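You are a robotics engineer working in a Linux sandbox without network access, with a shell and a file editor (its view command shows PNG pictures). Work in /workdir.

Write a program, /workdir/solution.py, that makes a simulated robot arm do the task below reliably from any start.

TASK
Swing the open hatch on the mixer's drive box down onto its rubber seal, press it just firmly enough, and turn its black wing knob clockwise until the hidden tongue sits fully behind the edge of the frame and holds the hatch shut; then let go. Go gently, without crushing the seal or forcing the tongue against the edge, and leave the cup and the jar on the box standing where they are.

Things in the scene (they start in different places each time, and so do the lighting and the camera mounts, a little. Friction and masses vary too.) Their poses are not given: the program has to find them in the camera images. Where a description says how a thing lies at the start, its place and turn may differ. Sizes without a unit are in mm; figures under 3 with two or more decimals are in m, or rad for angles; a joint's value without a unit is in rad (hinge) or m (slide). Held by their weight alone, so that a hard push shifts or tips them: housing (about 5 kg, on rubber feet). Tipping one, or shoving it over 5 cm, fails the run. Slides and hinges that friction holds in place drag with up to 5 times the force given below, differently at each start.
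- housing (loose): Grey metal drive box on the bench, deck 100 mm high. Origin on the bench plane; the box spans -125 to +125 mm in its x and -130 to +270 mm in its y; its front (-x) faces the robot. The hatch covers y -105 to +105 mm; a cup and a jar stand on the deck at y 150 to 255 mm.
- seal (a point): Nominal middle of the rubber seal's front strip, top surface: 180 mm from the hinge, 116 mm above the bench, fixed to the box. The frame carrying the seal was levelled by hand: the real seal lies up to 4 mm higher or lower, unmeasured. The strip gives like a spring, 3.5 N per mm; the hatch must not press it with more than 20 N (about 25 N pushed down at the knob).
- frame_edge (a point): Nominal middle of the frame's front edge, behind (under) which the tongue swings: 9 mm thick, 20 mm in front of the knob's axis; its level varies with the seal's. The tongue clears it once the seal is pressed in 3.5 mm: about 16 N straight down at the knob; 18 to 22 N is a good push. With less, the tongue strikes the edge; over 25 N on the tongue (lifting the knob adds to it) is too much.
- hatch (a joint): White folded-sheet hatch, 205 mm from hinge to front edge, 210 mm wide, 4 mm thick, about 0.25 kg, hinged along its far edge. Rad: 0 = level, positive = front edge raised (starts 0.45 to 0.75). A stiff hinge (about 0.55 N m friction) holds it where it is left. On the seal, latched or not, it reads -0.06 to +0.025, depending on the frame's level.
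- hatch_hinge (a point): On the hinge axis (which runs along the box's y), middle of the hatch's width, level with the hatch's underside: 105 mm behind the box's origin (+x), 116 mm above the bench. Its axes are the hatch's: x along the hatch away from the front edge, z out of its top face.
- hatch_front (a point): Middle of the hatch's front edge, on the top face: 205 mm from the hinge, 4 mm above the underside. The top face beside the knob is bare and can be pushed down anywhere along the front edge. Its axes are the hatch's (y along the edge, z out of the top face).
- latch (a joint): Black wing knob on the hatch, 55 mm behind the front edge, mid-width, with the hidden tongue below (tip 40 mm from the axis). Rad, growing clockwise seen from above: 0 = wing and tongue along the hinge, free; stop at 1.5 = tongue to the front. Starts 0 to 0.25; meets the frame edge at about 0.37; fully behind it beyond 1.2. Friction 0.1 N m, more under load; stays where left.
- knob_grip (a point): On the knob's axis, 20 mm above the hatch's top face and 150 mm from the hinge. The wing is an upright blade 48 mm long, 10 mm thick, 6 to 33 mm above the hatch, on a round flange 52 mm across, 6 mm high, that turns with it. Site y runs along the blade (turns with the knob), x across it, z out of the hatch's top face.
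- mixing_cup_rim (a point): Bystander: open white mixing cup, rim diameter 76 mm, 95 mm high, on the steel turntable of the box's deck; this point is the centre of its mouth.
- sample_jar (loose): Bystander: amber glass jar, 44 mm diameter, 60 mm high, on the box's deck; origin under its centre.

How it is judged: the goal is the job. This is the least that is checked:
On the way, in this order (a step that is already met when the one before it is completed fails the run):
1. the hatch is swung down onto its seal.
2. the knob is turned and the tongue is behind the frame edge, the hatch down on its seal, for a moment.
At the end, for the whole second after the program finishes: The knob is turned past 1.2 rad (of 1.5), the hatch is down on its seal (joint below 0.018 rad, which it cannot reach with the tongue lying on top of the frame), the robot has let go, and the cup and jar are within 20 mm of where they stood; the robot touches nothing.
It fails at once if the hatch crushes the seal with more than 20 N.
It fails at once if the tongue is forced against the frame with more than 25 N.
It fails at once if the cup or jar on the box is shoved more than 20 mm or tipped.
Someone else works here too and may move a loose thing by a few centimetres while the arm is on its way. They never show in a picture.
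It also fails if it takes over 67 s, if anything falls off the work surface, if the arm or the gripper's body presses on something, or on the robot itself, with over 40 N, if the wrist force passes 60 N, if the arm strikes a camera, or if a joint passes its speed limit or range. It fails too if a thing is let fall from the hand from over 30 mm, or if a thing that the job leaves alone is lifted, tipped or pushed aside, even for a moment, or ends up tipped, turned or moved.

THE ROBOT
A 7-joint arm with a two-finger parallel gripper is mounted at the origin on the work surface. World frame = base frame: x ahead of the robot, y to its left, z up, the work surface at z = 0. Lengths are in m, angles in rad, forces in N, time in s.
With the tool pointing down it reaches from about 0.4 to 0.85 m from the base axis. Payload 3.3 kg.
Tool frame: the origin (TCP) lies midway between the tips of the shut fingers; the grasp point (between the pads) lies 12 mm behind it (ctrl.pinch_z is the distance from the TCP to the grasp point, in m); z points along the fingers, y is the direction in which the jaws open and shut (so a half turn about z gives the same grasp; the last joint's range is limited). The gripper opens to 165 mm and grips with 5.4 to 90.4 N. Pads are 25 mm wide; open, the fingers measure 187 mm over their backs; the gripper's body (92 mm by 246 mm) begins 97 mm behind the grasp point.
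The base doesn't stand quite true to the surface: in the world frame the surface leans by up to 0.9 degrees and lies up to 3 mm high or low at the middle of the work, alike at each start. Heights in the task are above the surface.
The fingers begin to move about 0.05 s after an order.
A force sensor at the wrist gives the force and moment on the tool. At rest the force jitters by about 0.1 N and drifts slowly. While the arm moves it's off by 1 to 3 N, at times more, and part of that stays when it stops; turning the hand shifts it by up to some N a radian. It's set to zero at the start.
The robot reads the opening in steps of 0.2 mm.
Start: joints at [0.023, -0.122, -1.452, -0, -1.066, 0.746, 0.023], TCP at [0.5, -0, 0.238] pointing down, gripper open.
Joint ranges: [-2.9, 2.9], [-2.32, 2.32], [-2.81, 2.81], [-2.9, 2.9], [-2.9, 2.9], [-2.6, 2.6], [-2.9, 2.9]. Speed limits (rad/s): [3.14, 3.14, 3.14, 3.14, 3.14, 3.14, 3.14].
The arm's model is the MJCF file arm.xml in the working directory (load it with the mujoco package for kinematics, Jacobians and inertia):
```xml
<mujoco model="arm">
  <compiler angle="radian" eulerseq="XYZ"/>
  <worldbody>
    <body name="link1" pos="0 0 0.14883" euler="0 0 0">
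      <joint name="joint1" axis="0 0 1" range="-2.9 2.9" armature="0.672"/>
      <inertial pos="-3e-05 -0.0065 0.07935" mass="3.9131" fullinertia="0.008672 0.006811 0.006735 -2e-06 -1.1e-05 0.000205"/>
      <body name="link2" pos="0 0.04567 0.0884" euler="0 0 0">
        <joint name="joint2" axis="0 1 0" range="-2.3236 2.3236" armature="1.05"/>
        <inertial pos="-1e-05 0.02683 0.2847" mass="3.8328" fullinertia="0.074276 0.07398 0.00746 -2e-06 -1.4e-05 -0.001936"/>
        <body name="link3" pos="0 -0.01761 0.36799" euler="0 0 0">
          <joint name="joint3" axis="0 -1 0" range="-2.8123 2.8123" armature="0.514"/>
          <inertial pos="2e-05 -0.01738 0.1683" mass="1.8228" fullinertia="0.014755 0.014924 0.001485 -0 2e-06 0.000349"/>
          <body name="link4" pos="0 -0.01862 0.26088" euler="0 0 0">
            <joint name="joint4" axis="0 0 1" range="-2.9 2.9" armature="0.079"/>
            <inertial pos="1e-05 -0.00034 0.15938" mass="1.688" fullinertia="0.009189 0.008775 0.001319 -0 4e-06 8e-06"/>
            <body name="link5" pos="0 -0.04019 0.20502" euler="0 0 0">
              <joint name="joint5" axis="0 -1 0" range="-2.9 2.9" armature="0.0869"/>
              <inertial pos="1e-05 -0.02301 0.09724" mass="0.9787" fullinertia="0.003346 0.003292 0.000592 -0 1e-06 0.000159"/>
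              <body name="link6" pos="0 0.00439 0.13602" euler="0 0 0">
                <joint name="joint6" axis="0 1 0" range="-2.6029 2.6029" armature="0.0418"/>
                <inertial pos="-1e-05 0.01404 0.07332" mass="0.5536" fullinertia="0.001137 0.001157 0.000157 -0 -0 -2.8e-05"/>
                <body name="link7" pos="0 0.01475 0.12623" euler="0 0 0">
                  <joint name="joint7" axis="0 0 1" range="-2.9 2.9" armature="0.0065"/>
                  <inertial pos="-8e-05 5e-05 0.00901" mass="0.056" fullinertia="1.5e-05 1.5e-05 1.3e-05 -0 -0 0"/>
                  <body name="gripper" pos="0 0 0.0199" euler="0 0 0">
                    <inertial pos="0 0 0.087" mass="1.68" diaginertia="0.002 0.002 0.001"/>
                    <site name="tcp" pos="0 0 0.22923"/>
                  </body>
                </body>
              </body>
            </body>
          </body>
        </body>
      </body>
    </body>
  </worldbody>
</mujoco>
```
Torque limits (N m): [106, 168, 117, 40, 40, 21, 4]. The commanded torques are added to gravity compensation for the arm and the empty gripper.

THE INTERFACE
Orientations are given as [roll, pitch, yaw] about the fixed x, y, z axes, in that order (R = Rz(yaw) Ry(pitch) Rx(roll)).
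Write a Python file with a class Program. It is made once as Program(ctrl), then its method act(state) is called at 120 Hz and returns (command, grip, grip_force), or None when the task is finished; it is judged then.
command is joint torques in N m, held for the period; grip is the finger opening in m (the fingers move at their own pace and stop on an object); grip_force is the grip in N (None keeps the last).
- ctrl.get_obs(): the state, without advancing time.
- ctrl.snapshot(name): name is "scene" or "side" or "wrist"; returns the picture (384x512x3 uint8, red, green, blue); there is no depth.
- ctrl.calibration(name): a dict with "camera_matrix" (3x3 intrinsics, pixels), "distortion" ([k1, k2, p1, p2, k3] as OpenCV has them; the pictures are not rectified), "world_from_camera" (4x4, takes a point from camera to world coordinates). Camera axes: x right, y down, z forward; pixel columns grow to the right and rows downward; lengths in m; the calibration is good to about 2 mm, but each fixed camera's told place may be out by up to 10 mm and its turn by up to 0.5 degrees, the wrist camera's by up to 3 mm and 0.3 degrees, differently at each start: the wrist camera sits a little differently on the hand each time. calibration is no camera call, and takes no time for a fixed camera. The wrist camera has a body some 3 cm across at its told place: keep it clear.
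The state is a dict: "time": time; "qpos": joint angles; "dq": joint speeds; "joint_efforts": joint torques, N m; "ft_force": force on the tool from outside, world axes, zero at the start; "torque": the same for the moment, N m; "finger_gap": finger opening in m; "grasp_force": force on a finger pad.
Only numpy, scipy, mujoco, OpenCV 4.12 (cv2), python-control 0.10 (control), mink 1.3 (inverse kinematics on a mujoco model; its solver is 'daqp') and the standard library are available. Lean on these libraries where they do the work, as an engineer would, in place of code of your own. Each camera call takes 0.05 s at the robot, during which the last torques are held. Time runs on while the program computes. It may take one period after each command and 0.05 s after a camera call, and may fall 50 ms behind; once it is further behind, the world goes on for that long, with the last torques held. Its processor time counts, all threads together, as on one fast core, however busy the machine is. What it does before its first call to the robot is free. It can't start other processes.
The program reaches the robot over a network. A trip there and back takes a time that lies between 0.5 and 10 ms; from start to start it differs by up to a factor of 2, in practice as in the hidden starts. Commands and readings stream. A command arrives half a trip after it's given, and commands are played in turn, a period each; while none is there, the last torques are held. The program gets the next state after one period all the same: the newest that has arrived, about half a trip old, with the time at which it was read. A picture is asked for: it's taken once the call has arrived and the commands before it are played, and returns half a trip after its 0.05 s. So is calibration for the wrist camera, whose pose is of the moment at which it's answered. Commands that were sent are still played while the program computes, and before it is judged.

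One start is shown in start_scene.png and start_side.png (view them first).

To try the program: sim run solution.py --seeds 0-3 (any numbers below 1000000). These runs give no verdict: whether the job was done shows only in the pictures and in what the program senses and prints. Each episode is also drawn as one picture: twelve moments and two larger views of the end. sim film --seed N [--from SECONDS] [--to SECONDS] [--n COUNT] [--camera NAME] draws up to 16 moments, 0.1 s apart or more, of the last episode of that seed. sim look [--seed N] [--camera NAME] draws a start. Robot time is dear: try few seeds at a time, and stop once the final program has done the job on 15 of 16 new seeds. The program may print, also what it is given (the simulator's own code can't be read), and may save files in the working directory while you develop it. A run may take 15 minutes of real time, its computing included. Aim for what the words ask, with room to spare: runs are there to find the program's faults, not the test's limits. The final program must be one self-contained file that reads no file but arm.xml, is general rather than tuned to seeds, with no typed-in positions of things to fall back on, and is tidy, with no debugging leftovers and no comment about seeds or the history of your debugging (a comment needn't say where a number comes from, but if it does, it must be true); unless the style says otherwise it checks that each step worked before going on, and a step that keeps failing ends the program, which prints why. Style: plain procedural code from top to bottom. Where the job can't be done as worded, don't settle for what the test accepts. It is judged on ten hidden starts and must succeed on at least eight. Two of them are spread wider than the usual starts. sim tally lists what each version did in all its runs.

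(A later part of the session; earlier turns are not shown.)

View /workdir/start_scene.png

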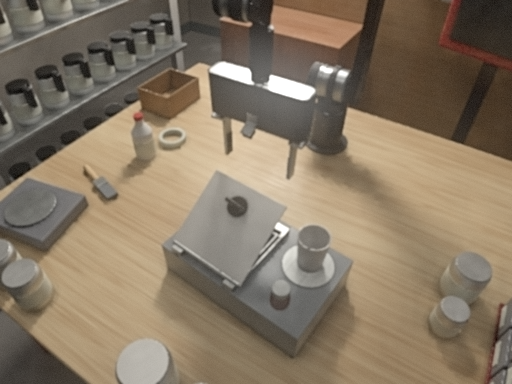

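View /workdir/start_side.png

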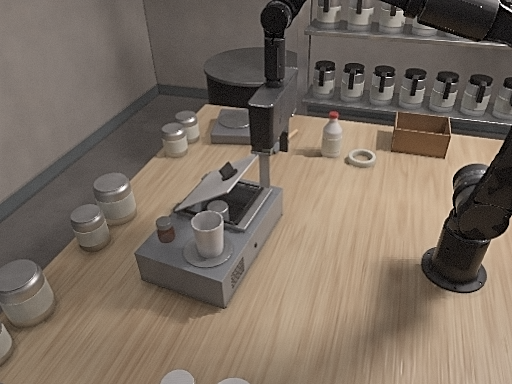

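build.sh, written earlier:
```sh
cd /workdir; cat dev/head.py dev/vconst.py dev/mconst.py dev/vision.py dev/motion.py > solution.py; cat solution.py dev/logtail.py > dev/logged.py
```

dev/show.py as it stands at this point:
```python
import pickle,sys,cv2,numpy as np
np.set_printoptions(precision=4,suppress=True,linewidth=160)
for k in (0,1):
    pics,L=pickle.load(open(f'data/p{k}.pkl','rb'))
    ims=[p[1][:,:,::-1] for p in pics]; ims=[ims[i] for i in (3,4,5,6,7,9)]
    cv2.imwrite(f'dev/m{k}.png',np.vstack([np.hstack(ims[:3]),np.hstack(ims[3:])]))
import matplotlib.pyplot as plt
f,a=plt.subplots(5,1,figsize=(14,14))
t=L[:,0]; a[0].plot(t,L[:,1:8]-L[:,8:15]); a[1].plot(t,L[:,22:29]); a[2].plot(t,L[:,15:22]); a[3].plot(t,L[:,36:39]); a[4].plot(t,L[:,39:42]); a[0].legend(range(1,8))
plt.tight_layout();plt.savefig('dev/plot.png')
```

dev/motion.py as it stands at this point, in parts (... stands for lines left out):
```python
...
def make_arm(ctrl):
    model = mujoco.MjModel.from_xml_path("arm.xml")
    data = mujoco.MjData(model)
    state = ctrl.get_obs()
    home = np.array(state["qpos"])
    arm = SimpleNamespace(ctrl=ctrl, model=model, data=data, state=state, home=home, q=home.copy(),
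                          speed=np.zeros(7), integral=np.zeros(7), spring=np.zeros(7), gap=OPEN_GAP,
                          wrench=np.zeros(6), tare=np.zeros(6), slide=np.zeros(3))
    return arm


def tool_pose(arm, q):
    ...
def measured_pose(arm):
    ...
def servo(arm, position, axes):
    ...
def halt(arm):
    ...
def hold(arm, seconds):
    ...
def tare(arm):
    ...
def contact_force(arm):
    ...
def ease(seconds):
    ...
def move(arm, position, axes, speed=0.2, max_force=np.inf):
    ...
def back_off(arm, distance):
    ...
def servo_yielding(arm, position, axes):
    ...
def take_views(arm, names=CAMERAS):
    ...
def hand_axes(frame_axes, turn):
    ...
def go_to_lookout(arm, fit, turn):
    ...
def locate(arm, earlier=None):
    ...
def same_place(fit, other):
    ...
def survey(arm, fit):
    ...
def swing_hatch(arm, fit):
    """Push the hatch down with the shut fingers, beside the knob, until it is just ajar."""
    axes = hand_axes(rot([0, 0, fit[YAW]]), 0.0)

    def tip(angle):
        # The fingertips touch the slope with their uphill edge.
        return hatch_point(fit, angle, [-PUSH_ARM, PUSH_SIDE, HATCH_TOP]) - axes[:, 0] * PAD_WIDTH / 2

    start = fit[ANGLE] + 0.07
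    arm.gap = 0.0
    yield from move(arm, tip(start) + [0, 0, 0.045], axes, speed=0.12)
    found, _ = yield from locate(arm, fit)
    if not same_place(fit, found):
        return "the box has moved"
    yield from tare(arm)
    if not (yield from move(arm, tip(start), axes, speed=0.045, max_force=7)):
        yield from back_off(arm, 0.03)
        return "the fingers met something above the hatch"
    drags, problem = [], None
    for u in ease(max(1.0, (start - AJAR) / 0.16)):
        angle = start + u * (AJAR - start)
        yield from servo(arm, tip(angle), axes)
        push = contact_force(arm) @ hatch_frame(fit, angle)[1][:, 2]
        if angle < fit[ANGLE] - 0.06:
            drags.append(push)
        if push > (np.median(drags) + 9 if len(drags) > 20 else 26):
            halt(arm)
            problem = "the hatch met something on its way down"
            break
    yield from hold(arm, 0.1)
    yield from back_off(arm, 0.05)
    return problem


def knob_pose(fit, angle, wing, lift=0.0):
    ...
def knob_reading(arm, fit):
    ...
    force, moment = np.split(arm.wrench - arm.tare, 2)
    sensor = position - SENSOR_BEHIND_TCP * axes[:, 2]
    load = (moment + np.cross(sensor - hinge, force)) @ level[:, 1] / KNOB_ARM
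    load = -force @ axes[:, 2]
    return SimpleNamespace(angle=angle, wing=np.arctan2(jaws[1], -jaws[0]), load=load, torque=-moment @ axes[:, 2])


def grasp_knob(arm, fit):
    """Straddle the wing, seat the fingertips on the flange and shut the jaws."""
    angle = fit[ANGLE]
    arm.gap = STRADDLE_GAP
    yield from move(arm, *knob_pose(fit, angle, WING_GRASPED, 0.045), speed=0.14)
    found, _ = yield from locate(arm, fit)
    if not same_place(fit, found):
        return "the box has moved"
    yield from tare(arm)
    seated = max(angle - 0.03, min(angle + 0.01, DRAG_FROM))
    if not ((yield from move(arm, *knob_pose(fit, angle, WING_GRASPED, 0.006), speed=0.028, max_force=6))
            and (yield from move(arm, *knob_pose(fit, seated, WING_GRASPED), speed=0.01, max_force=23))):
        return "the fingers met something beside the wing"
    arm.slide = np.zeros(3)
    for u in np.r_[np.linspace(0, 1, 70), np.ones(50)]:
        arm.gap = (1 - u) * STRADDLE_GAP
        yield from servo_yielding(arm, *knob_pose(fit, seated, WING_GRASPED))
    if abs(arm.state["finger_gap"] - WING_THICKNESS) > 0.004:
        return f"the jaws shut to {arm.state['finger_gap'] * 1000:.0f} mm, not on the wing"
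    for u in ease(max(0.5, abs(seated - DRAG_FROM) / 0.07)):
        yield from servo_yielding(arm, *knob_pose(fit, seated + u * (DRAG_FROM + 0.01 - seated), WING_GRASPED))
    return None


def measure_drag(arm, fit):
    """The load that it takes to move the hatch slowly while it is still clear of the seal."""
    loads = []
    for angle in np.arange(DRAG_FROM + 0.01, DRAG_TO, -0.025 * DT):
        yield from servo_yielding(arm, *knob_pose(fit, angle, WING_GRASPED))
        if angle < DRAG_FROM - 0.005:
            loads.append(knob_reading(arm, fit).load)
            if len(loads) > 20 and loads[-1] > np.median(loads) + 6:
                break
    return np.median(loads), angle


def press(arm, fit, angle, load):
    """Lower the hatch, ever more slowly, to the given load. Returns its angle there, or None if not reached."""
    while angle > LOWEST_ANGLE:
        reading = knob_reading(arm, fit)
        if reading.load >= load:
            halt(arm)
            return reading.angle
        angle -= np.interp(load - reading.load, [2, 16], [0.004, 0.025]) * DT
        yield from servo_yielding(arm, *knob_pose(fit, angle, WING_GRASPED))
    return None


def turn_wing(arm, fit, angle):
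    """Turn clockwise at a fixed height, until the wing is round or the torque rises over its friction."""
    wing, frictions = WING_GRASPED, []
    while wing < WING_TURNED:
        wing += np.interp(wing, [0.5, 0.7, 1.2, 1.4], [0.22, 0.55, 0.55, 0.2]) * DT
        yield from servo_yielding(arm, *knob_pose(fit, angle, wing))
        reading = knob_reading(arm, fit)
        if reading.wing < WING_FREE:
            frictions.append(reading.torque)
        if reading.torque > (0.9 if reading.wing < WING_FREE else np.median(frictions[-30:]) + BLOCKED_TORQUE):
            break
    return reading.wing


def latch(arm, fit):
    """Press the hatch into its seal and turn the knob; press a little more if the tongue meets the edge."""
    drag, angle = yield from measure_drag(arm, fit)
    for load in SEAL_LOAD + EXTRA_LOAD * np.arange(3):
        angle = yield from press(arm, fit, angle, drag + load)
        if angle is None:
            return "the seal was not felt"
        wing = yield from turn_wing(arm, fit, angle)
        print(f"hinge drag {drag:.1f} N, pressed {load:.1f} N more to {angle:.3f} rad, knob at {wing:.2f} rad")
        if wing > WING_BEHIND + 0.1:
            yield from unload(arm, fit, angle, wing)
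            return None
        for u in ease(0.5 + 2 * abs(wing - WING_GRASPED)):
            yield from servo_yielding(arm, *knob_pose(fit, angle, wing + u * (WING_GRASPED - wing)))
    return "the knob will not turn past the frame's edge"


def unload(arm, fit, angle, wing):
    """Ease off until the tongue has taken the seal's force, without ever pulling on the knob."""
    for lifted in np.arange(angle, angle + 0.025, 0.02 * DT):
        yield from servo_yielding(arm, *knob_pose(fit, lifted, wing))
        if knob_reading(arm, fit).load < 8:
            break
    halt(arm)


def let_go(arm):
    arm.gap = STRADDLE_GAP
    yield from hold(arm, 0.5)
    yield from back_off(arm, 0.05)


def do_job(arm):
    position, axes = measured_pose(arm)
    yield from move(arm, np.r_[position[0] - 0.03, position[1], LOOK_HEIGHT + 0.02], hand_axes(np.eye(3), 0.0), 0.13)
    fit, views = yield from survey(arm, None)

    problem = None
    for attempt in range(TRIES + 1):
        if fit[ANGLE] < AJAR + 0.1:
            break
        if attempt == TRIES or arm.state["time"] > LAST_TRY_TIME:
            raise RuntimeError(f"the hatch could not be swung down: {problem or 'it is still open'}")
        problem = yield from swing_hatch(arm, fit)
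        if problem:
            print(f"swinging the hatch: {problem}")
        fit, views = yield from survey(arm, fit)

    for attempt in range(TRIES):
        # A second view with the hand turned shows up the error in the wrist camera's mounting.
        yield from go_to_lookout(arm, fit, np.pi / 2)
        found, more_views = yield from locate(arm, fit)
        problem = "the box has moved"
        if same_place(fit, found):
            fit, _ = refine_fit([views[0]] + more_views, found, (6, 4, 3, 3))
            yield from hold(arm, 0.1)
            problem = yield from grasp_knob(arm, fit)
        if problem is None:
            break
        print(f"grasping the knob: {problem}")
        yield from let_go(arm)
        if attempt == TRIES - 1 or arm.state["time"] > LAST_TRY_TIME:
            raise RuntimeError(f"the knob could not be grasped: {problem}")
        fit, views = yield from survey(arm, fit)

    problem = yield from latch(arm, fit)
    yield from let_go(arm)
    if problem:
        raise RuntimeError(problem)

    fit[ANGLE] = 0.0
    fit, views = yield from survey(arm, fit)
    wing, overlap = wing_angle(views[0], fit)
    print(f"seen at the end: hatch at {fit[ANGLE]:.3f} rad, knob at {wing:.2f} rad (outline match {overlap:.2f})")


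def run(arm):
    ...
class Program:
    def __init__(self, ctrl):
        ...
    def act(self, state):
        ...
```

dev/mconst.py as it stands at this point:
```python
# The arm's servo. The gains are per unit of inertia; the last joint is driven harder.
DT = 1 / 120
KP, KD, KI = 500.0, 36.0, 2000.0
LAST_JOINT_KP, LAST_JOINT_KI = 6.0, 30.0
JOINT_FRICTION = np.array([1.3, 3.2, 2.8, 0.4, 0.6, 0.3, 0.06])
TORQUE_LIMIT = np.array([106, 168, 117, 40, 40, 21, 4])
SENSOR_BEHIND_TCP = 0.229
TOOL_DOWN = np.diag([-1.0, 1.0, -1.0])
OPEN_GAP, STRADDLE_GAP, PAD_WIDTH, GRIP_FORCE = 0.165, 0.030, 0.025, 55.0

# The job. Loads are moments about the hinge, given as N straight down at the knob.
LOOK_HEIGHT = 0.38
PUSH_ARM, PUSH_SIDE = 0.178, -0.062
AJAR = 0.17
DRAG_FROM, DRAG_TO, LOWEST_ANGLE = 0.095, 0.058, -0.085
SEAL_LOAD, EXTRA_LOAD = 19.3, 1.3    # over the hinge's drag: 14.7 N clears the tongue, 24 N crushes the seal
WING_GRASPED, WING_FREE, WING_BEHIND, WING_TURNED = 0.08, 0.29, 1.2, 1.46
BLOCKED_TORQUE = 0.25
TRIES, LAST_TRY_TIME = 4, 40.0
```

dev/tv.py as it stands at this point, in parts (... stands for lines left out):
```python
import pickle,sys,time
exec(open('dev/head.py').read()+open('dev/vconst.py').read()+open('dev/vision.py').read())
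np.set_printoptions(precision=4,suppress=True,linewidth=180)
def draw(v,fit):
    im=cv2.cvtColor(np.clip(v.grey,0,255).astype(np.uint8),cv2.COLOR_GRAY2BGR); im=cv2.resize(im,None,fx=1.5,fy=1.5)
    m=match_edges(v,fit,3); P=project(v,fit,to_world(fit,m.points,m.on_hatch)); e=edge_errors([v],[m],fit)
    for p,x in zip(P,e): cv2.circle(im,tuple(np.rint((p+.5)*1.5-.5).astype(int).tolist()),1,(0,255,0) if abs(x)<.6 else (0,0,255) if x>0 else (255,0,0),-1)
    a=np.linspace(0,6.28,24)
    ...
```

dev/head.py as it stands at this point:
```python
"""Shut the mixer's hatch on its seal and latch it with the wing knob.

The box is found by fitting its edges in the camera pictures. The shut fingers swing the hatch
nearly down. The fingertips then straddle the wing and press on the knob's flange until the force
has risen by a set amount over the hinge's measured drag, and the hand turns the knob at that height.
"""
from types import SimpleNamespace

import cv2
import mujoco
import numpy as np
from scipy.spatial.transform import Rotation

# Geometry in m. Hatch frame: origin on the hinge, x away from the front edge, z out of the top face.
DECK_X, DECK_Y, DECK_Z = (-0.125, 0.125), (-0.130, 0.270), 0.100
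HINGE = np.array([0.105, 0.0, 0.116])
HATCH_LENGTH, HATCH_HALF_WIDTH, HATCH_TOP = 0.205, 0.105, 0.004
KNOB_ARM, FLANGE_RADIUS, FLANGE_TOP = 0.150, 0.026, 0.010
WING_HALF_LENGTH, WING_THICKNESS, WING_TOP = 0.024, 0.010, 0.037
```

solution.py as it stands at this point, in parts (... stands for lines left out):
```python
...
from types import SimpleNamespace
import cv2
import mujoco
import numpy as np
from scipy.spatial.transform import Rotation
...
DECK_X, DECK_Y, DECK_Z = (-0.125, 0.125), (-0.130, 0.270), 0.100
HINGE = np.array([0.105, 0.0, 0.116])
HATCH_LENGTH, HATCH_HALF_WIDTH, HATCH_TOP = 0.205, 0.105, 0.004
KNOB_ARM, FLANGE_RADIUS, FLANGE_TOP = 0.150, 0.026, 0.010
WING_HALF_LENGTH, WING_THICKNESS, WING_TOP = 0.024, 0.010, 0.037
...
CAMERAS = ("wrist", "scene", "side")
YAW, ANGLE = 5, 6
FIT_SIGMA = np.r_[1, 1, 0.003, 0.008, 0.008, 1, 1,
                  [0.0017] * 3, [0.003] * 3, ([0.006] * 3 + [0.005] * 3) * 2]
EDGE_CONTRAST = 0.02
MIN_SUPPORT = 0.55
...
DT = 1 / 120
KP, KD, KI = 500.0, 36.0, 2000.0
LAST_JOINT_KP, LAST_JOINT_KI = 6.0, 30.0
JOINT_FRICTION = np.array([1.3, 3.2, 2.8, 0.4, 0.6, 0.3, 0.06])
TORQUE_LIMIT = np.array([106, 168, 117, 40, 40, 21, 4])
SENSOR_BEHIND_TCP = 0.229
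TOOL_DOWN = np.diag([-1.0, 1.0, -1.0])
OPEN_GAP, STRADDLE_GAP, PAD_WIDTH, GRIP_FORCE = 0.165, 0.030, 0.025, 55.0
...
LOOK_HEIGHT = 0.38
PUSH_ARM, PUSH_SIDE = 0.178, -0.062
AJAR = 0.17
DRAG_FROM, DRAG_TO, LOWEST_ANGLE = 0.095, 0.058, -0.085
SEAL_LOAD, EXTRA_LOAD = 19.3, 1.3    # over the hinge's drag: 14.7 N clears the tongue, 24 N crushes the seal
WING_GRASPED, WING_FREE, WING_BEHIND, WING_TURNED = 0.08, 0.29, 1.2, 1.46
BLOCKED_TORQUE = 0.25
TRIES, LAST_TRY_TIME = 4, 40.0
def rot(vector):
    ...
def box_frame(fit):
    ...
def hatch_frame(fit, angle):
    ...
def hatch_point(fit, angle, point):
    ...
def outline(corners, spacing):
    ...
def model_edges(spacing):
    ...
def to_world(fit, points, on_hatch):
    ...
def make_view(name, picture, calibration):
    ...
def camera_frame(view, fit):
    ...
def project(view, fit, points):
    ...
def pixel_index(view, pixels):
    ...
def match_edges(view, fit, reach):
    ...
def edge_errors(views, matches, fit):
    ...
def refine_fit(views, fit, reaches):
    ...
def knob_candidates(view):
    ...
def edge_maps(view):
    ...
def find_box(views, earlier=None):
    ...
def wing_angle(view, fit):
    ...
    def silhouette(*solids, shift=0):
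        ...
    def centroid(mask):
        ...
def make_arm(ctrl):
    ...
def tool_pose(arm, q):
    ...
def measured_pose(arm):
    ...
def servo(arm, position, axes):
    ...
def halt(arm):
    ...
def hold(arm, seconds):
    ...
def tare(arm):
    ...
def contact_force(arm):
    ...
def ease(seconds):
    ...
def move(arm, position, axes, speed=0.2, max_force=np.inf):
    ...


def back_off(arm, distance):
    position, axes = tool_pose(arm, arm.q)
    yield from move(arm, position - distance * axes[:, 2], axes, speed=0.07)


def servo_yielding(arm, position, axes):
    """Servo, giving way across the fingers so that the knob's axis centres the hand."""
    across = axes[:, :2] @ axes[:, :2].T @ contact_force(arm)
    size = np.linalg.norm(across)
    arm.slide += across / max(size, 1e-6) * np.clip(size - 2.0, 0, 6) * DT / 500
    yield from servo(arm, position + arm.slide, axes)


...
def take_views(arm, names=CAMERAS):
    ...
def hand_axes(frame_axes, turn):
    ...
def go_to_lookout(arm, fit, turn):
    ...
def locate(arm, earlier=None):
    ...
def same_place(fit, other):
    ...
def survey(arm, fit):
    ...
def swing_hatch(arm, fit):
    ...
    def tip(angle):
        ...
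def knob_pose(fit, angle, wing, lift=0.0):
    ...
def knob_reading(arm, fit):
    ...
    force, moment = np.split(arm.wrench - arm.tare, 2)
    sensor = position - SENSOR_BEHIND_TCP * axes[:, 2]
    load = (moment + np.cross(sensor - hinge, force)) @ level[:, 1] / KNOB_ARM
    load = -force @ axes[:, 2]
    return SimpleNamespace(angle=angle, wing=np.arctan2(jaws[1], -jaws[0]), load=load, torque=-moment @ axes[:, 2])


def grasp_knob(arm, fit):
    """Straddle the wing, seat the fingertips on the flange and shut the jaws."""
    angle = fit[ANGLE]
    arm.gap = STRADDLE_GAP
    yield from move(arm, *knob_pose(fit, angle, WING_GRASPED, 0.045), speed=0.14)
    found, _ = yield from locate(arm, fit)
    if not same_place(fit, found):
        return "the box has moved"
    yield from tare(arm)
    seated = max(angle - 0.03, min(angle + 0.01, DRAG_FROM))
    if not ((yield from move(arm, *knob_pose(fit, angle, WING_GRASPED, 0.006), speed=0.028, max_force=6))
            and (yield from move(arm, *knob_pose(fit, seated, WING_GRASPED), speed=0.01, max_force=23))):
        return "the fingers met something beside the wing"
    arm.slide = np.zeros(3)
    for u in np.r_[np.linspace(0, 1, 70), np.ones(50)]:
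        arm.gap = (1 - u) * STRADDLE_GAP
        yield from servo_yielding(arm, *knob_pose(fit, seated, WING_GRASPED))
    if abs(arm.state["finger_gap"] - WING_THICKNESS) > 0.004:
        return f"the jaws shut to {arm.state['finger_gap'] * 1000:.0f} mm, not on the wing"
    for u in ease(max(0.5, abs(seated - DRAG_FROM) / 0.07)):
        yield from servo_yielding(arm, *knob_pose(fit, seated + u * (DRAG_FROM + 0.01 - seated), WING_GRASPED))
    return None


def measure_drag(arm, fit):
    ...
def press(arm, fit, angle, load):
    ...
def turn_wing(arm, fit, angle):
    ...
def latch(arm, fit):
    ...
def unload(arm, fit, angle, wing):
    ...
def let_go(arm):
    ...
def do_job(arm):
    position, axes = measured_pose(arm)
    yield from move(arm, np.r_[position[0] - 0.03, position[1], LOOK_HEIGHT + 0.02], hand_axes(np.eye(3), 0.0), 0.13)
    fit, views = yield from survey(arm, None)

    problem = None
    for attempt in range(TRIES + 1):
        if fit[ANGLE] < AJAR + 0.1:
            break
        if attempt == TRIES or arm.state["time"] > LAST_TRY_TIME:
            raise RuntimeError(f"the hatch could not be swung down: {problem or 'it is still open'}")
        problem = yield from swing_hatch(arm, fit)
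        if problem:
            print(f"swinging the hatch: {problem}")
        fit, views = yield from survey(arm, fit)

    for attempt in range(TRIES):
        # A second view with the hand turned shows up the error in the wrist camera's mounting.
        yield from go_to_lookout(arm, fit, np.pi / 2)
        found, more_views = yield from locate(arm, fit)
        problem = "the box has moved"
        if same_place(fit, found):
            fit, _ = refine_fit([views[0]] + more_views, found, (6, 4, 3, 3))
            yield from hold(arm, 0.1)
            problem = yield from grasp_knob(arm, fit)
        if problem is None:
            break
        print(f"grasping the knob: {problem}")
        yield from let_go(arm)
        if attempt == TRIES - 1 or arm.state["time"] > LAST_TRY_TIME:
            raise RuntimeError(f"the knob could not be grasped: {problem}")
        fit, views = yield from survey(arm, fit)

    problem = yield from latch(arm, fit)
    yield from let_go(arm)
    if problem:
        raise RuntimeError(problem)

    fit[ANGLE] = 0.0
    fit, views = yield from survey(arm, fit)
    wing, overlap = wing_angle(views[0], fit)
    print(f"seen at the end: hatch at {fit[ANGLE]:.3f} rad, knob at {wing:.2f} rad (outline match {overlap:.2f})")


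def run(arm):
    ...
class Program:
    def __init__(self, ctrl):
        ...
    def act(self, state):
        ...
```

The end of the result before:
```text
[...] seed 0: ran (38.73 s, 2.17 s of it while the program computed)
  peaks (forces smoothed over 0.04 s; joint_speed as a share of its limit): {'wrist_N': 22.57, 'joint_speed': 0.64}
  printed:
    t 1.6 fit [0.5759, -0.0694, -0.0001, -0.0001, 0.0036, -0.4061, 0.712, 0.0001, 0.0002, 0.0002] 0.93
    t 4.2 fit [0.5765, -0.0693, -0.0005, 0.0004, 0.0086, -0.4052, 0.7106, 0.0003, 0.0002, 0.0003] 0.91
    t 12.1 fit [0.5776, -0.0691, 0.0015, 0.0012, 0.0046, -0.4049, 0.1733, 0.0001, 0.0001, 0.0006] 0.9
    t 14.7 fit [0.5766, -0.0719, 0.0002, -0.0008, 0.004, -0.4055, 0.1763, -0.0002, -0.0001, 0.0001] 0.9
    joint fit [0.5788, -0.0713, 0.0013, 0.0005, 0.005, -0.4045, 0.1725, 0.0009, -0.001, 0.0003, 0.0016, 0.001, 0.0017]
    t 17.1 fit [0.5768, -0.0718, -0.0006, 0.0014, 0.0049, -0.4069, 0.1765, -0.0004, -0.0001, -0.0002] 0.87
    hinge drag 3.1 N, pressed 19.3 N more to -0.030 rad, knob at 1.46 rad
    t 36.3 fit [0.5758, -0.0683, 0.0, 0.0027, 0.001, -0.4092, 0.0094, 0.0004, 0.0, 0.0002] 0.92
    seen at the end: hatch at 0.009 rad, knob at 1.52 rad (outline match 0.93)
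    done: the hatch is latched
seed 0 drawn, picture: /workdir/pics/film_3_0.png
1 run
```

```bash
cd /workdir; cat > dev/an.py <<'E'
import pickle,glob,sys,os,numpy as np,matplotlib.pyplot as plt
sys.path.insert(0,'.'); import solution as S, mujoco
from types import SimpleNamespace as N
np.set_printoptions(precision=4,suppress=True,linewidth=180)
m=mujoco.MjModel.from_xml_path('arm.xml'); arm=N(model=m,data=mujoco.MjData(m))
def load(f):
    P,L,F,cur=pickle.load(open(f,'rb')); fit=cur['fit']; R=[]
    for l in L:
        arm.state=l; arm.wrench=l['wr']; arm.tare=l['tare']; r=S.knob_reading(arm,fit)
        p,A=S.measured_pose(arm); pr,Ar=S.tool_pose(arm,l['qref']); w=l['wr']-l['tare']; B=S.box_frame(fit)[1]
        R.append(np.r_[l['time'],r.angle,r.wing,r.load,r.torque,w[:3]@B,w[3:]@B,(pr-p)@B*1000,l['slide']@B*1000,l['finger_gap'],A[:,2]@B,(p-fit[:3])@B])
    return P,L,F,fit,np.array(R)
files=sorted(glob.glob('data/r*.pkl'),key=os.path.getmtime)
if __name__=='__main__':
    P,L,F,fit,R=load(files[int(sys.argv[1])]); t=R[:,0]
    f,a=plt.subplots(4,2,figsize=(20,14)); a=a.ravel()
    a[0].plot(t,R[:,5:8]); a[0].plot(t,R[:,3],'k',lw=.6); a[0].set_title('force'); a[1].plot(t,R[:,8:11]); a[1].set_title('moment'); a[2].plot(t,R[:,11:14]); a[2].set_title('err mm'); a[3].plot(t,R[:,14:17]); a[3].set_title('slide')
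    k=np.array([any(n in l['names'] for n in('latch','grasp_knob')) for l in L])&(R[:,1]<.2)
    a[4].plot(R[k,1]*150,R[k,3]); a[4].set_title('load v mm'); a[5].plot(R[k,2],R[k,4]); a[5].set_title('torque v wing'); a[6].plot(t[k],R[k,1]*150); a[6].set_title('height'); a[7].plot(t[k],R[k,18:20]); a[7].set_title('tilt')
    for x in a: x.grid()
    plt.tight_layout(); plt.savefig('dev/plot.png',dpi=90)
    last=None
    for l in L:
        n=[x for x in l['names'][2:4] if x not in('servo','servo_yielding')]
        if n!=last: print('%.1f'%l['time'],*n,end='; '); last=n
E
python dev/an.py -1
```

View /workdir/dev/plot.png

View /workdir/pics/film_3_0.png

```text
0.0 move; 1.3 survey locate; 2.3 swing_hatch move; 3.9 swing_hatch locate; 4.8 swing_hatch tare; 5.0 swing_hatch move; 6.0 swing_hatch; 9.8 swing_hatch hold; 9.9 swing_hatch back_off; 10.7 survey go_to_lookout; 11.7 survey locate; 12.7 go_to_lookout move; 14.3 locate take_views; 14.7 locate hold; 15.2 hold; 15.3 grasp_knob grasp_knob; 22.0 latch measure_drag; 23.9 latch press; 28.5 latch turn_wing; 32.8 latch unload; 33.3 let_go hold; 33.8 let_go back_off; 34.5 survey go_to_lookout; 35.9 survey locate; 36.9 hold; 37.2; 
/workdir/solution.py:505: RuntimeWarning: invalid value encountered in arcsin
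  angle = np.arcsin((position - hinge) @ level[:, 2] / np.hypot(KNOB_ARM, FLANGE_TOP)) - FLANGE_TOP / KNOB_ARM
```

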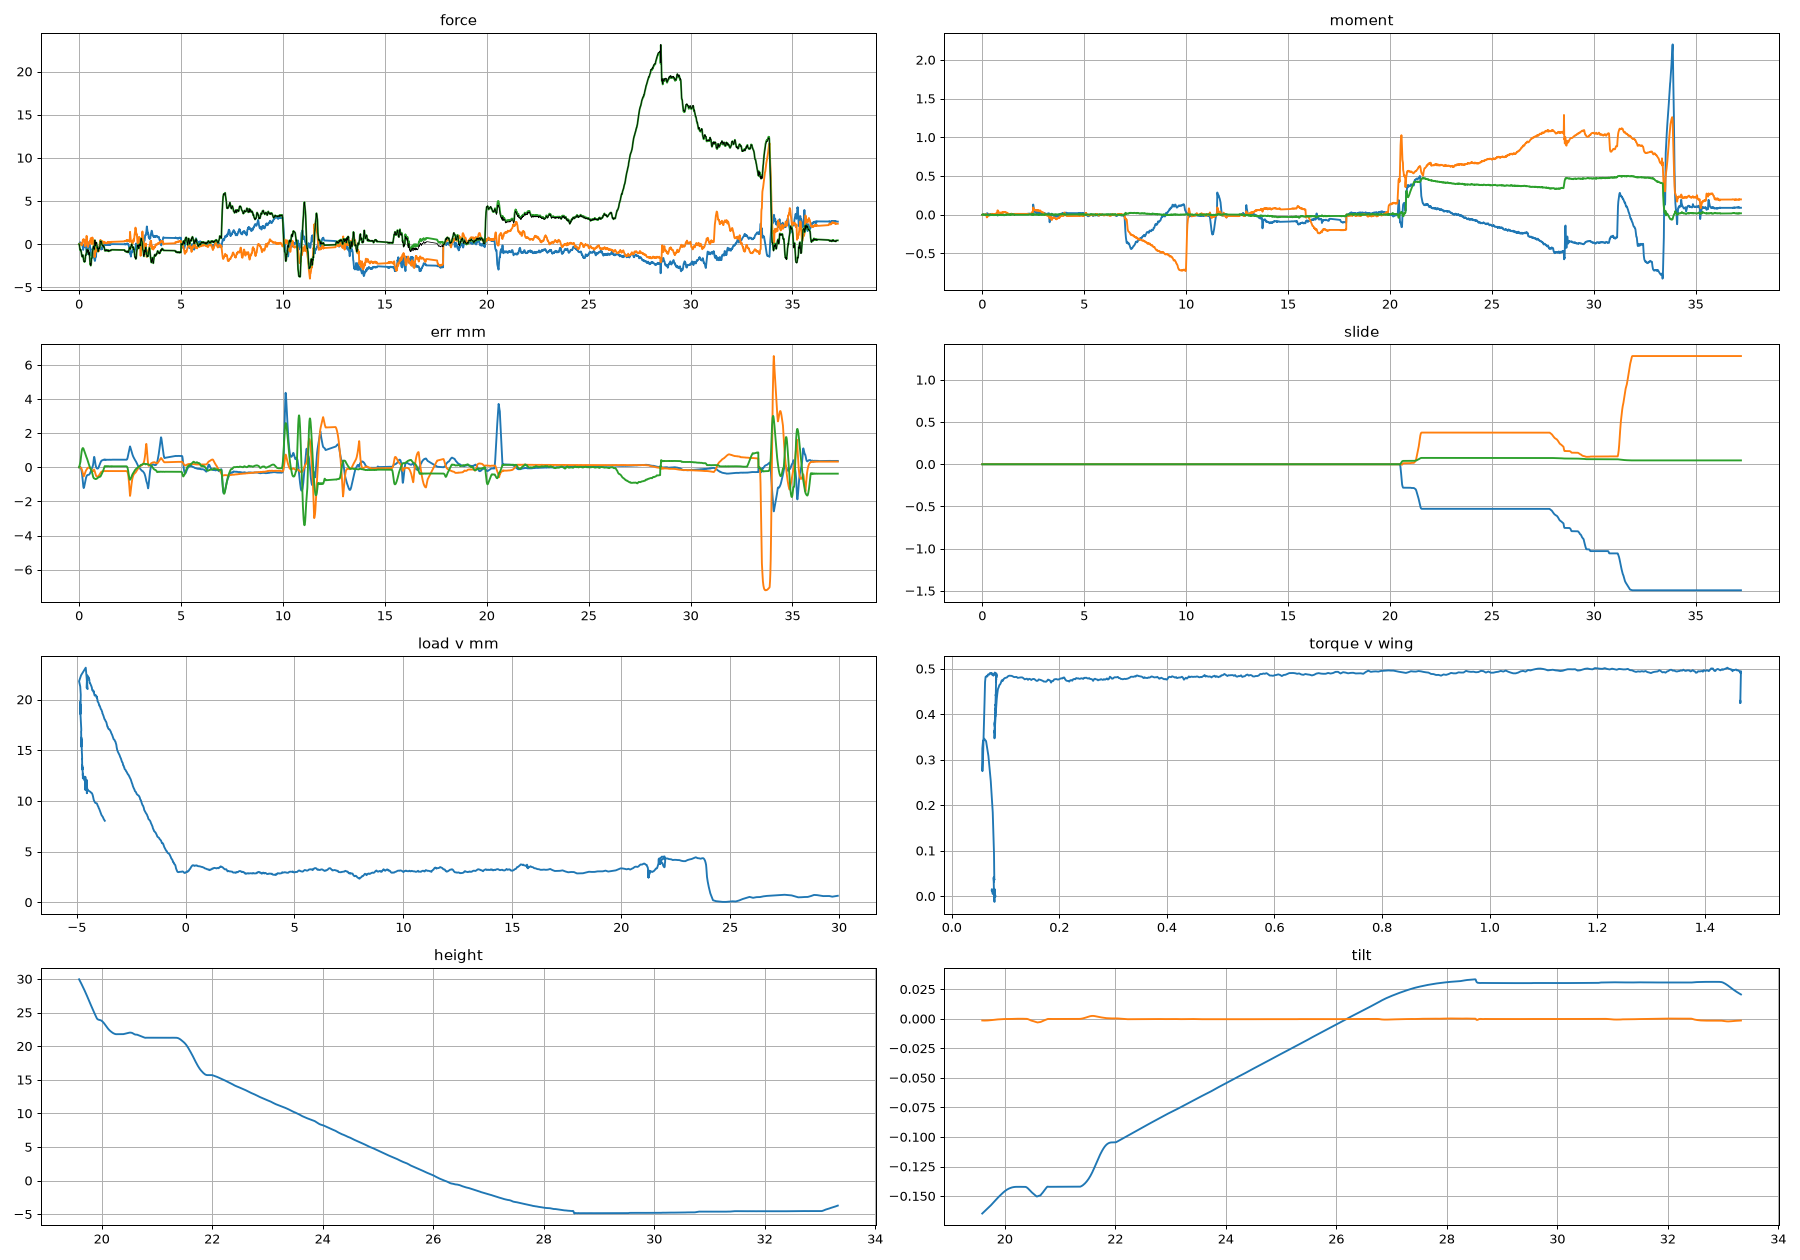

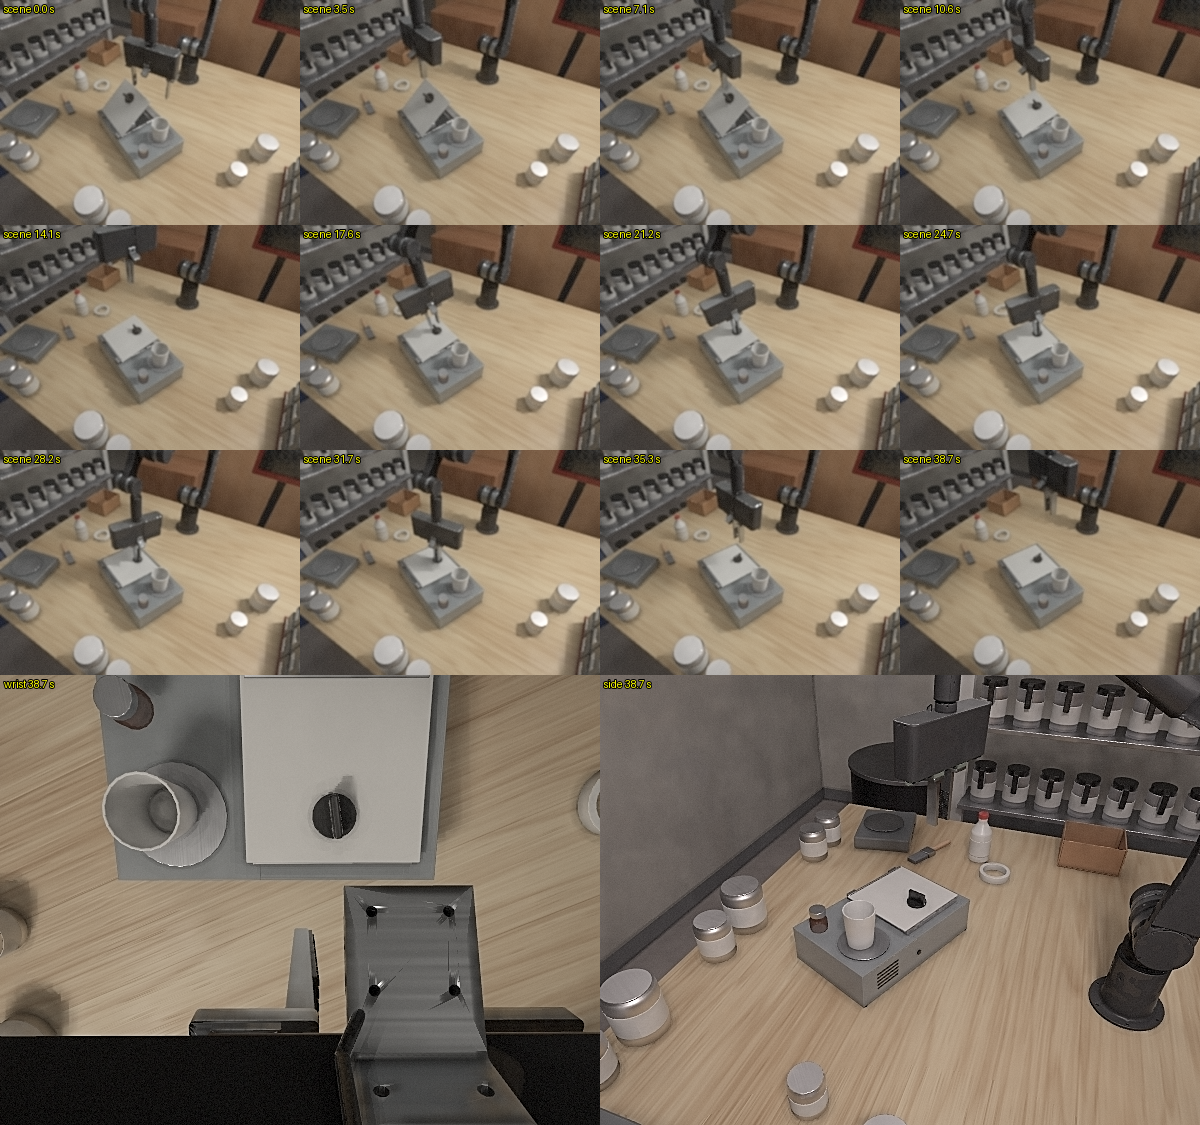

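```bash
cd /workdir; sed -i '/load = -force @ axes/d' dev/motion.py; sh dev/build.sh; cat > dev/an2.py <<'E'
exec(open('dev/an.py').read().split("if __name__")[0])
P,L,F,fit,R=load(files[-1]); t=R[:,0]
k=(t>7.3)&(t<9.9)
print(np.linalg.lstsq(np.c_[R[k,5],R[k,7],np.ones(k.sum())],R[k,9],rcond=None)[0], np.linalg.lstsq(np.c_[R[k,5],R[k,7]],R[k,9],rcond=None)[0])
k=(t>33.45)&(t<33.85); print(R[k][::8][:,[0,5,6,7,8,9,17]])
f,a=plt.subplots(3,1,figsize=(16,14)); k=(t>19)&(t<35)
a[0].plot(t[k],R[k][:,[3,5,6,7]]); a[1].plot(R[k,1]*150,R[k,3]); a[1].set_xlim(-6,30);a[2].plot(t[k],R[k,9]+.229*R[k,5]);a[2].plot(t[k],R[k,8]-.229*R[k,6]); a[2].plot(t[k],R[k,17]*100)
for x in a:x.grid()
plt.tight_layout(); plt.savefig('dev/plot.png',dpi=80)
E
python dev/an2.py 2>/dev/null; wc -l solution.py
```

View /workdir/dev/plot.png

```text
[-0.1738  0.0569 -0.328 ] [-0.2105 -0.0123]
[[33.4583  1.8951  2.2805  7.5993  0.1909  0.3644  0.0206]
 [33.525   0.7548  6.0787  7.9417  0.6591  0.4668  0.0277]
 [33.5917  0.8409  7.2129  9.9356  1.0871  0.6268  0.0294]
 [33.6583  0.1197  8.3715 11.2808  1.3378  0.837   0.0298]
 [33.725  -0.9211  9.4886 12.0062  1.6117  1.051   0.0299]
 [33.7917 -1.3746 10.3985 12.2233  1.8533  1.2065  0.0299]]
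667 solution.py
```

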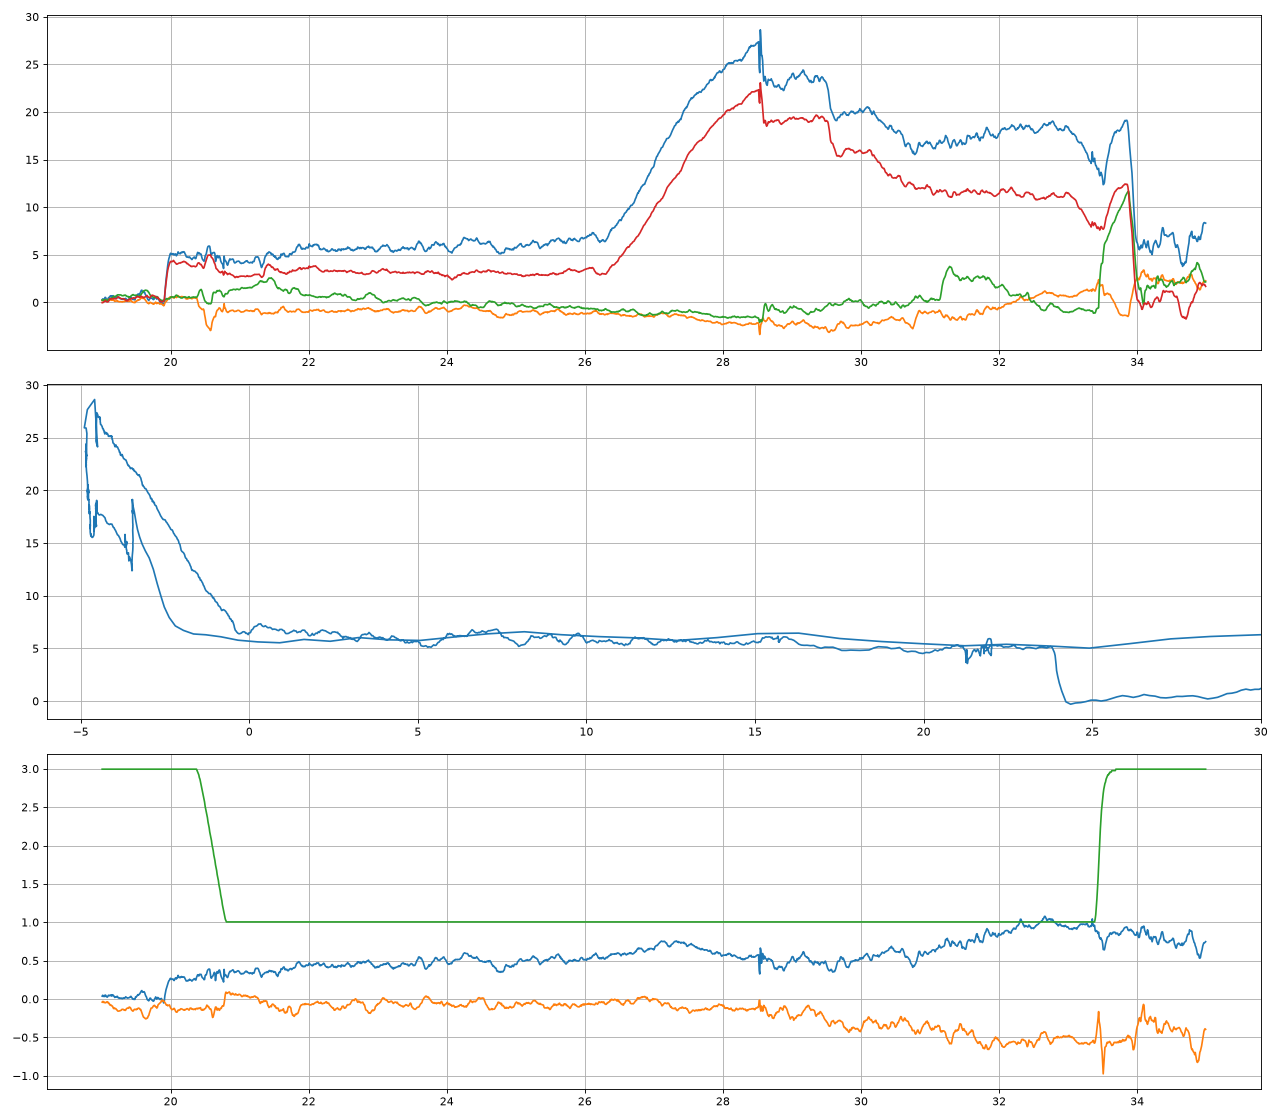

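```bash
cd /workdir; python - <<'E'
s=open('dev/motion.py').read()
a=s.index('def grasp_knob'); b=s.index('def do_job')
s=s[:a]+'''def grasp_knob(arm, fit):
    """Straddle the wing, seat the fingertips on the flange and shut the jaws."""
    angle = fit[ANGLE]
    arm.gap = STRADDLE_GAP
    yield from move(arm, *knob_pose(fit, angle, WING_GRASPED, 0.045), speed=0.14)
    found, _ = yield from locate(arm, fit)
    if not same_place(fit, found):
        return "the box has moved"
    yield from tare(arm)
    if not (yield from move(arm, *knob_pose(fit, angle, WING_GRASPED, 0.005), speed=0.03, max_force=6)):
        return "the fingers met something beside the wing"
    # Pushing the hatch on a little seats the tips; a hatch that is already low is not pushed.
    seated = max(angle - 0.04, min(angle + 0.01, CLEAR_OF_SEAL))
    arm.gap, arm.slide = LOOSE_GAP, np.zeros(3)
    for u in ease(1.1):
        yield from servo_yielding(arm, *knob_pose(fit, angle + u * (seated - angle), WING_GRASPED, 0.005 * (1 - u)))
        if np.linalg.norm(contact_force(arm)) > 25:
            halt(arm)
            return "the hatch does not give"
    for u in np.r_[np.linspace(0, 1, 50), np.ones(30)]:
        arm.gap = (1 - u) * LOOSE_GAP
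        yield from servo_yielding(arm, *knob_pose(fit, seated, WING_GRASPED))
    if abs(arm.state["finger_gap"] - WING_THICKNESS) > 0.004:
        return f"the jaws shut to {arm.state['finger_gap'] * 1000:.0f} mm, not on the wing"
    for u in ease(max(0.5, abs(CLEAR_OF_SEAL - seated) / 0.06)):
        yield from servo_yielding(arm, *knob_pose(fit, seated + u * (CLEAR_OF_SEAL - seated), WING_GRASPED))
    return None


def fit_knee(angles, loads):
    """Fit a constant drag followed by a spring. Returns the angle where the spring begins, and the drag."""
    near = angles < angles[-1] + 0.05
    angles, loads = angles[near], loads[near]
    knees = angles[-1] + np.arange(0.004, 0.03, 0.0002)
    depths = np.maximum(knees[:, None] - angles, 0)
    centred = depths - depths.mean(axis=1, keepdims=True)
    slopes = centred @ loads / np.sum(centred ** 2, axis=1)
    best = np.argmax(slopes * (centred @ loads))
    return knees[best], loads.mean() - slopes[best] * depths[best].mean()


def feel_seal(arm, fit):
    """Lower the hatch until the seal is about half pressed.

    Returns the commanded angle, the angle of first touch (None if no seal was felt) and the hinge's drag.
    """
    angles, loads, drag = [], [], np.inf
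    angle = CLEAR_OF_SEAL
    while angle > LOWEST_ANGLE:
        reading = knob_reading(arm, fit)
        if reading.angle < CLEAR_OF_SEAL - 0.008:
            angles.append(reading.angle)
            loads.append(reading.load)
        if len(loads) > 30:
            earlier = np.array(loads)[np.array(angles) > reading.angle + 0.018]
            drag = np.median(earlier[-150:] if len(earlier) > 30 else loads[:30])
        if reading.load > drag + 11:
            return angle, *fit_knee(np.array(angles), np.array(loads))
        if reading.load > MAX_PUSH:
            break
        angle -= np.interp(reading.load - drag, [2, 8], [0.026, 0.010]) * DT
        yield from servo_yielding(arm, *knob_pose(fit, angle, WING_GRASPED))
    return angle, None, drag


def press(arm, fit, angle, goal, max_load):
    """Lower the hatch to the goal angle, or until the load reaches its cap. Returns the angle to hold."""
    for _ in range(round(2.5 / DT)):
        reading = knob_reading(arm, fit)
        if reading.load > max_load:
            goal = max(goal, reading.angle)
        if abs(reading.angle - goal) < 0.0008 and abs(angle - goal) < 0.0002:
            break
        angle += np.clip(6 * (goal - angle), -0.010, 0.03) * DT
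        yield from servo_yielding(arm, *knob_pose(fit, angle, WING_GRASPED))
    return angle


def turn_wing(arm, fit, angle):
    """Turn clockwise at a fixed height, until the wing is round or the torque rises over its friction.

    Returns the commanded and the reached angle of the knob.
    """
    wing, frictions, limit = WING_GRASPED, [], MAX_TORQUE
    while wing < WING_TURNED:
        wing += np.interp(wing, [0.5, 0.7, 1.2, 1.4], [0.24, 0.55, 0.55, 0.2]) * DT
        yield from servo_yielding(arm, *knob_pose(fit, angle, wing))
        reading = knob_reading(arm, fit)
        if reading.wing < WING_FREE:
            frictions.append(reading.torque)
        elif frictions:
            limit = min(MAX_TORQUE, np.median(frictions[-30:]) + BLOCKED_TORQUE)
        if reading.torque > limit:
            break
    return wing, reading.wing


def unload(arm, fit, angle, wing):
    """Ease off until the tongue has taken the seal's force, without pulling on the knob."""
    for lifted in np.arange(angle, angle + 0.04, 0.02 * DT):
        yield from servo_yielding(arm, *knob_pose(fit, lifted, wing))
        if contact_force(arm)[2] < 4:
            break
    halt(arm)
    arm.integral[6] = 0.0


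def latch(arm, fit):
    """Press the hatch into its seal and turn the knob; press a little more if the tongue meets the edge."""
    angle, touch, drag = yield from feel_seal(arm, fit)
    if touch is None:
        return "the seal was not felt"
    for depth, max_load in PRESSES:
        angle = yield from press(arm, fit, angle, touch - depth / SEAL_ARM, drag + max_load)
        wing, reached = yield from turn_wing(arm, fit, angle)
        print(f"hinge drag {drag:.1f} N, seal pressed in {(touch - angle) * SEAL_ARM * 1000:.1f} mm, "
              f"knob turned to {reached:.2f} rad")
        if reached > WING_BEHIND + 0.1:
            yield from unload(arm, fit, angle, wing)
            return None
        for u in ease(0.3 + 1.5 * (wing - WING_GRASPED)):
            yield from servo_yielding(arm, *knob_pose(fit, angle, wing + u * (WING_GRASPED - wing)))
    return "the knob will not turn past the frame's edge"


def let_go(arm):
    arm.gap = max(arm.gap, LOOSE_GAP)
    yield from hold(arm, 0.2)
    yield from back_off(arm, 0.05)


'''+s[b:]
s=s.replace('''(outline match {overlap:.2f})")
''','''(outline match {overlap:.2f})")
    if fit[ANGLE] > 0.06 or (overlap > 0.85 and wing < WING_BEHIND):
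        raise RuntimeError("the hatch does not look latched")
''')
s=s.replace("(start - AJAR) / 0.16","(start - AJAR) / 0.19")
s=s.replace('''    arm = SimpleNamespace(ctrl=ctrl, model=model, data=data, state=state, home=home, q=home.copy(),
                          speed=np.zeros(7), integral=np.zeros(7), spring=np.zeros(7), gap=OPEN_GAP,
                          wrench=np.zeros(6), tare=np.zeros(6), slide=np.zeros(3))
    return arm
''','''    return SimpleNamespace(ctrl=ctrl, model=model, data=data, state=state, q=np.array(state["qpos"]),
                           speed=np.zeros(7), integral=np.zeros(7), spring=np.zeros(7), gap=OPEN_GAP,
                           wrench=np.zeros(6), tare=np.zeros(6), slide=np.zeros(3))
''').replace('''    home = np.array(state["qpos"])\n''','')
open('dev/motion.py','w').write(s)
s=open('dev/mconst.py').read()
s=s.replace("OPEN_GAP, STRADDLE_GAP, PAD_WIDTH, GRIP_FORCE = 0.165, 0.030, 0.025, 55.0","OPEN_GAP, STRADDLE_GAP, LOOSE_GAP = 0.165, 0.034, 0.017\nPAD_WIDTH, GRIP_FORCE = 0.025, 55.0")
s=s[:s.index('AJAR =')]+'''AJAR, CLEAR_OF_SEAL, LOWEST_ANGLE = 0.17, 0.09, -0.10
# Depth in the seal and cap on the load over the drag, for each try. The tongue clears at
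# 3.5 mm (14.7 N) and the seal is crushed at 5.7 mm (24 N).
PRESSES = ((0.0045, 21.0), (0.0049, 22.0), (0.0052, 22.5))
MAX_PUSH = 36.0
WING_GRASPED, WING_FREE, WING_BEHIND, WING_TURNED = 0.08, 0.29, 1.2, 1.45
BLOCKED_TORQUE, MAX_TORQUE = 0.25, 0.9
TRIES, LAST_TRY_TIME = 4, 40.0
'''
open('dev/mconst.py','w').write(s)
s=open('dev/head.py').read()
s=s.replace("KNOB_ARM, FLANGE_RADIUS, FLANGE_TOP = 0.150,","SEAL_ARM, KNOB_ARM, FLANGE_RADIUS, FLANGE_TOP = 0.180, 0.150,")
s=s.replace('''The fingertips then straddle the wing and press on the knob's flange until the force
has risen by a set amount over the hinge's measured drag, and the hand turns the knob at that height.''','''The hand then grasps the wing with its fingertips on the flange, feels where the seal
begins, presses a set depth beyond that, and turns the knob at that height.''')
open('dev/head.py','w').write(s)
E
sh dev/build.sh; sim run dev/logged.py --seeds 1-3
```

```text
seed 1: ran (38.07 s, 2.6 s of it while the program computed)
  peaks (forces smoothed over 0.04 s; joint_speed as a share of its limit): {'wrist_N': 22.79, 'joint_speed': 0.63}
  printed:
    t 1.6 fit [0.5912, -0.0447, -0.0012, -0.0016, 0.003, 0.2083, 0.5575, 0.0004, -0.0002, 0.0003] 0.92
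    t 4.4 fit [0.5915, -0.0452, -0.0013, -0.0033, 0.0005, 0.2097, 0.5571, 0.0005, -0.0002, 0.0003] 0.9
    t 11.0 fit [0.5905, -0.0454, -0.0006, -0.0019, 0.0029, 0.2092, 0.1757, 0.0004, -0.0004, 0.0005] 0.93
    t 13.7 fit [0.591, -0.0498, 0.0006, -0.0021, 0.0003, 0.2088, 0.1791, 0.0004, -0.0003, 0.001] 0.91
    joint fit [0.5927, -0.0466, -0.0002, -0.0023, 0.0011, 0.2094, 0.1712, 0.0018, -0.0015, 0.0004, 0.0018, 0.0011, 0.0006]
    t 16.2 fit [0.5917, -0.0487, 0.0014, -0.0008, 0.0045, 0.2091, 0.1807, 0.0004, -0.0004, 0.0014] 0.87
    hinge drag 6.9 N, seal pressed in 4.5 mm, knob turned to 1.45 rad
    t 35.5 fit [0.5898, -0.0454, -0.0008, -0.0002, 0.0037, 0.2069, -0.0214, 0.0005, -0.0005, 0.0005] 0.94
    seen at the end: hatch at -0.021 rad, knob at 1.72 rad (outline match 0.92)
    done: the hatch is latched
seed 2: ran (38.16 s, 2.53 s of it while the program computed)
  peaks (forces smoothed over 0.04 s; joint_speed as a share of its limit): {'wrist_N': 22.41, 'joint_speed': 0.64}
  printed:
    t 1.6 fit [0.5608, -0.0811, -0.0006, -0.0038, 0.0027, -0.1634, 0.5815, -0.0008, -0.0006, 0.0001] 0.92
    t 4.3 fit [0.5607, -0.081, -0.0013, -0.0041, 0.0042, -0.1652, 0.5841, -0.0008, -0.0003, -0.0] 0.93
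    t 11.1 fit [0.5603, -0.0807, -0.0007, -0.0026, 0.0034, -0.1659, 0.176, -0.0007, -0.0004, 0.0003] 0.89
    t 13.7 fit [0.5634, -0.083, 0.0007, -0.0007, 0.001, -0.1665, 0.1776, 0.0001, -0.0012, 0.0007] 0.89
    joint fit [0.5625, -0.0816, -0.0002, -0.0029, 0.0029, -0.1662, 0.1742, -0.0002, -0.0017, 0.0001, 0.0025, -0.0018, -0.0008]
    t 16.2 fit [0.5636, -0.0832, 0.0014, -0.0007, 0.0031, -0.1648, 0.1768, 0.0001, -0.0013, 0.0009] 0.85
    hinge drag 6.9 N, seal pressed in 4.5 mm, knob turned to 1.45 rad
    t 35.7 fit [0.5603, -0.0807, -0.0008, -0.0015, 0.0027, -0.1669, -0.0163, -0.0007, -0.0005, 0.0002] 0.9
    seen at the end: hatch at -0.016 rad, knob at 0.80 rad (outline match 0.93)
    stopped: the hatch does not look latched
seed 3: ran (37.97 s, 2.46 s of it while the program computed)
  peaks (forces smoothed over 0.04 s; joint_speed as a share of its limit): {'wrist_N': 20.74, 'joint_speed': 0.62}
  printed:
    t 1.6 fit [0.5987, -0.1452, 0.0005, -0.0054, -0.0001, 0.1641, 0.5952, -0.0004, -0.0001, 0.0002] 0.93
    t 5.0 fit [0.5996, -0.1457, 0.0003, -0.0082, -0.001, 0.1664, 0.5939, -0.0003, -0.0002, 0.0001] 0.9
    t 11.8 fit [0.5974, -0.1454, 0.0005, -0.0049, -0.0003, 0.1609, 0.19, -0.0001, -0.0003, 0.0004] 0.87
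    t 14.4 fit [0.5989, -0.1471, 0.0007, -0.0091, -0.0015, 0.1631, 0.1873, 0.0001, -0.0002, 0.0005] 0.9
    joint fit [0.5988, -0.145, 0.0006, -0.0055, -0.0004, 0.1624, 0.1881, -0.0, -0.001, 0.0003, 0.0016, 0.0008, 0.001]
    t 16.9 fit [0.5984, -0.1467, -0.0003, -0.0085, 0.0023, 0.1633, 0.1808, 0.0002, -0.0001, 0.0] 0.87
    hinge drag 5.5 N, seal pressed in 4.5 mm, knob turned to 1.45 rad
    t 35.5 fit [0.5988, -0.1451, 0.0009, -0.0052, -0.0029, 0.1637, 0.0031, -0.0001, -0.0003, 0.0004] 0.91
    seen at the end: hatch at 0.003 rad, knob at 1.04 rad (outline match 0.93)
    stopped: the hatch does not look latched
seed 1 drawn, picture: /workdir/pics/film_6_1.png
seed 2 drawn, picture: /workdir/pics/film_6_2.png
seed 3 drawn, picture: /workdir/pics/film_6_3.png
3 run
```

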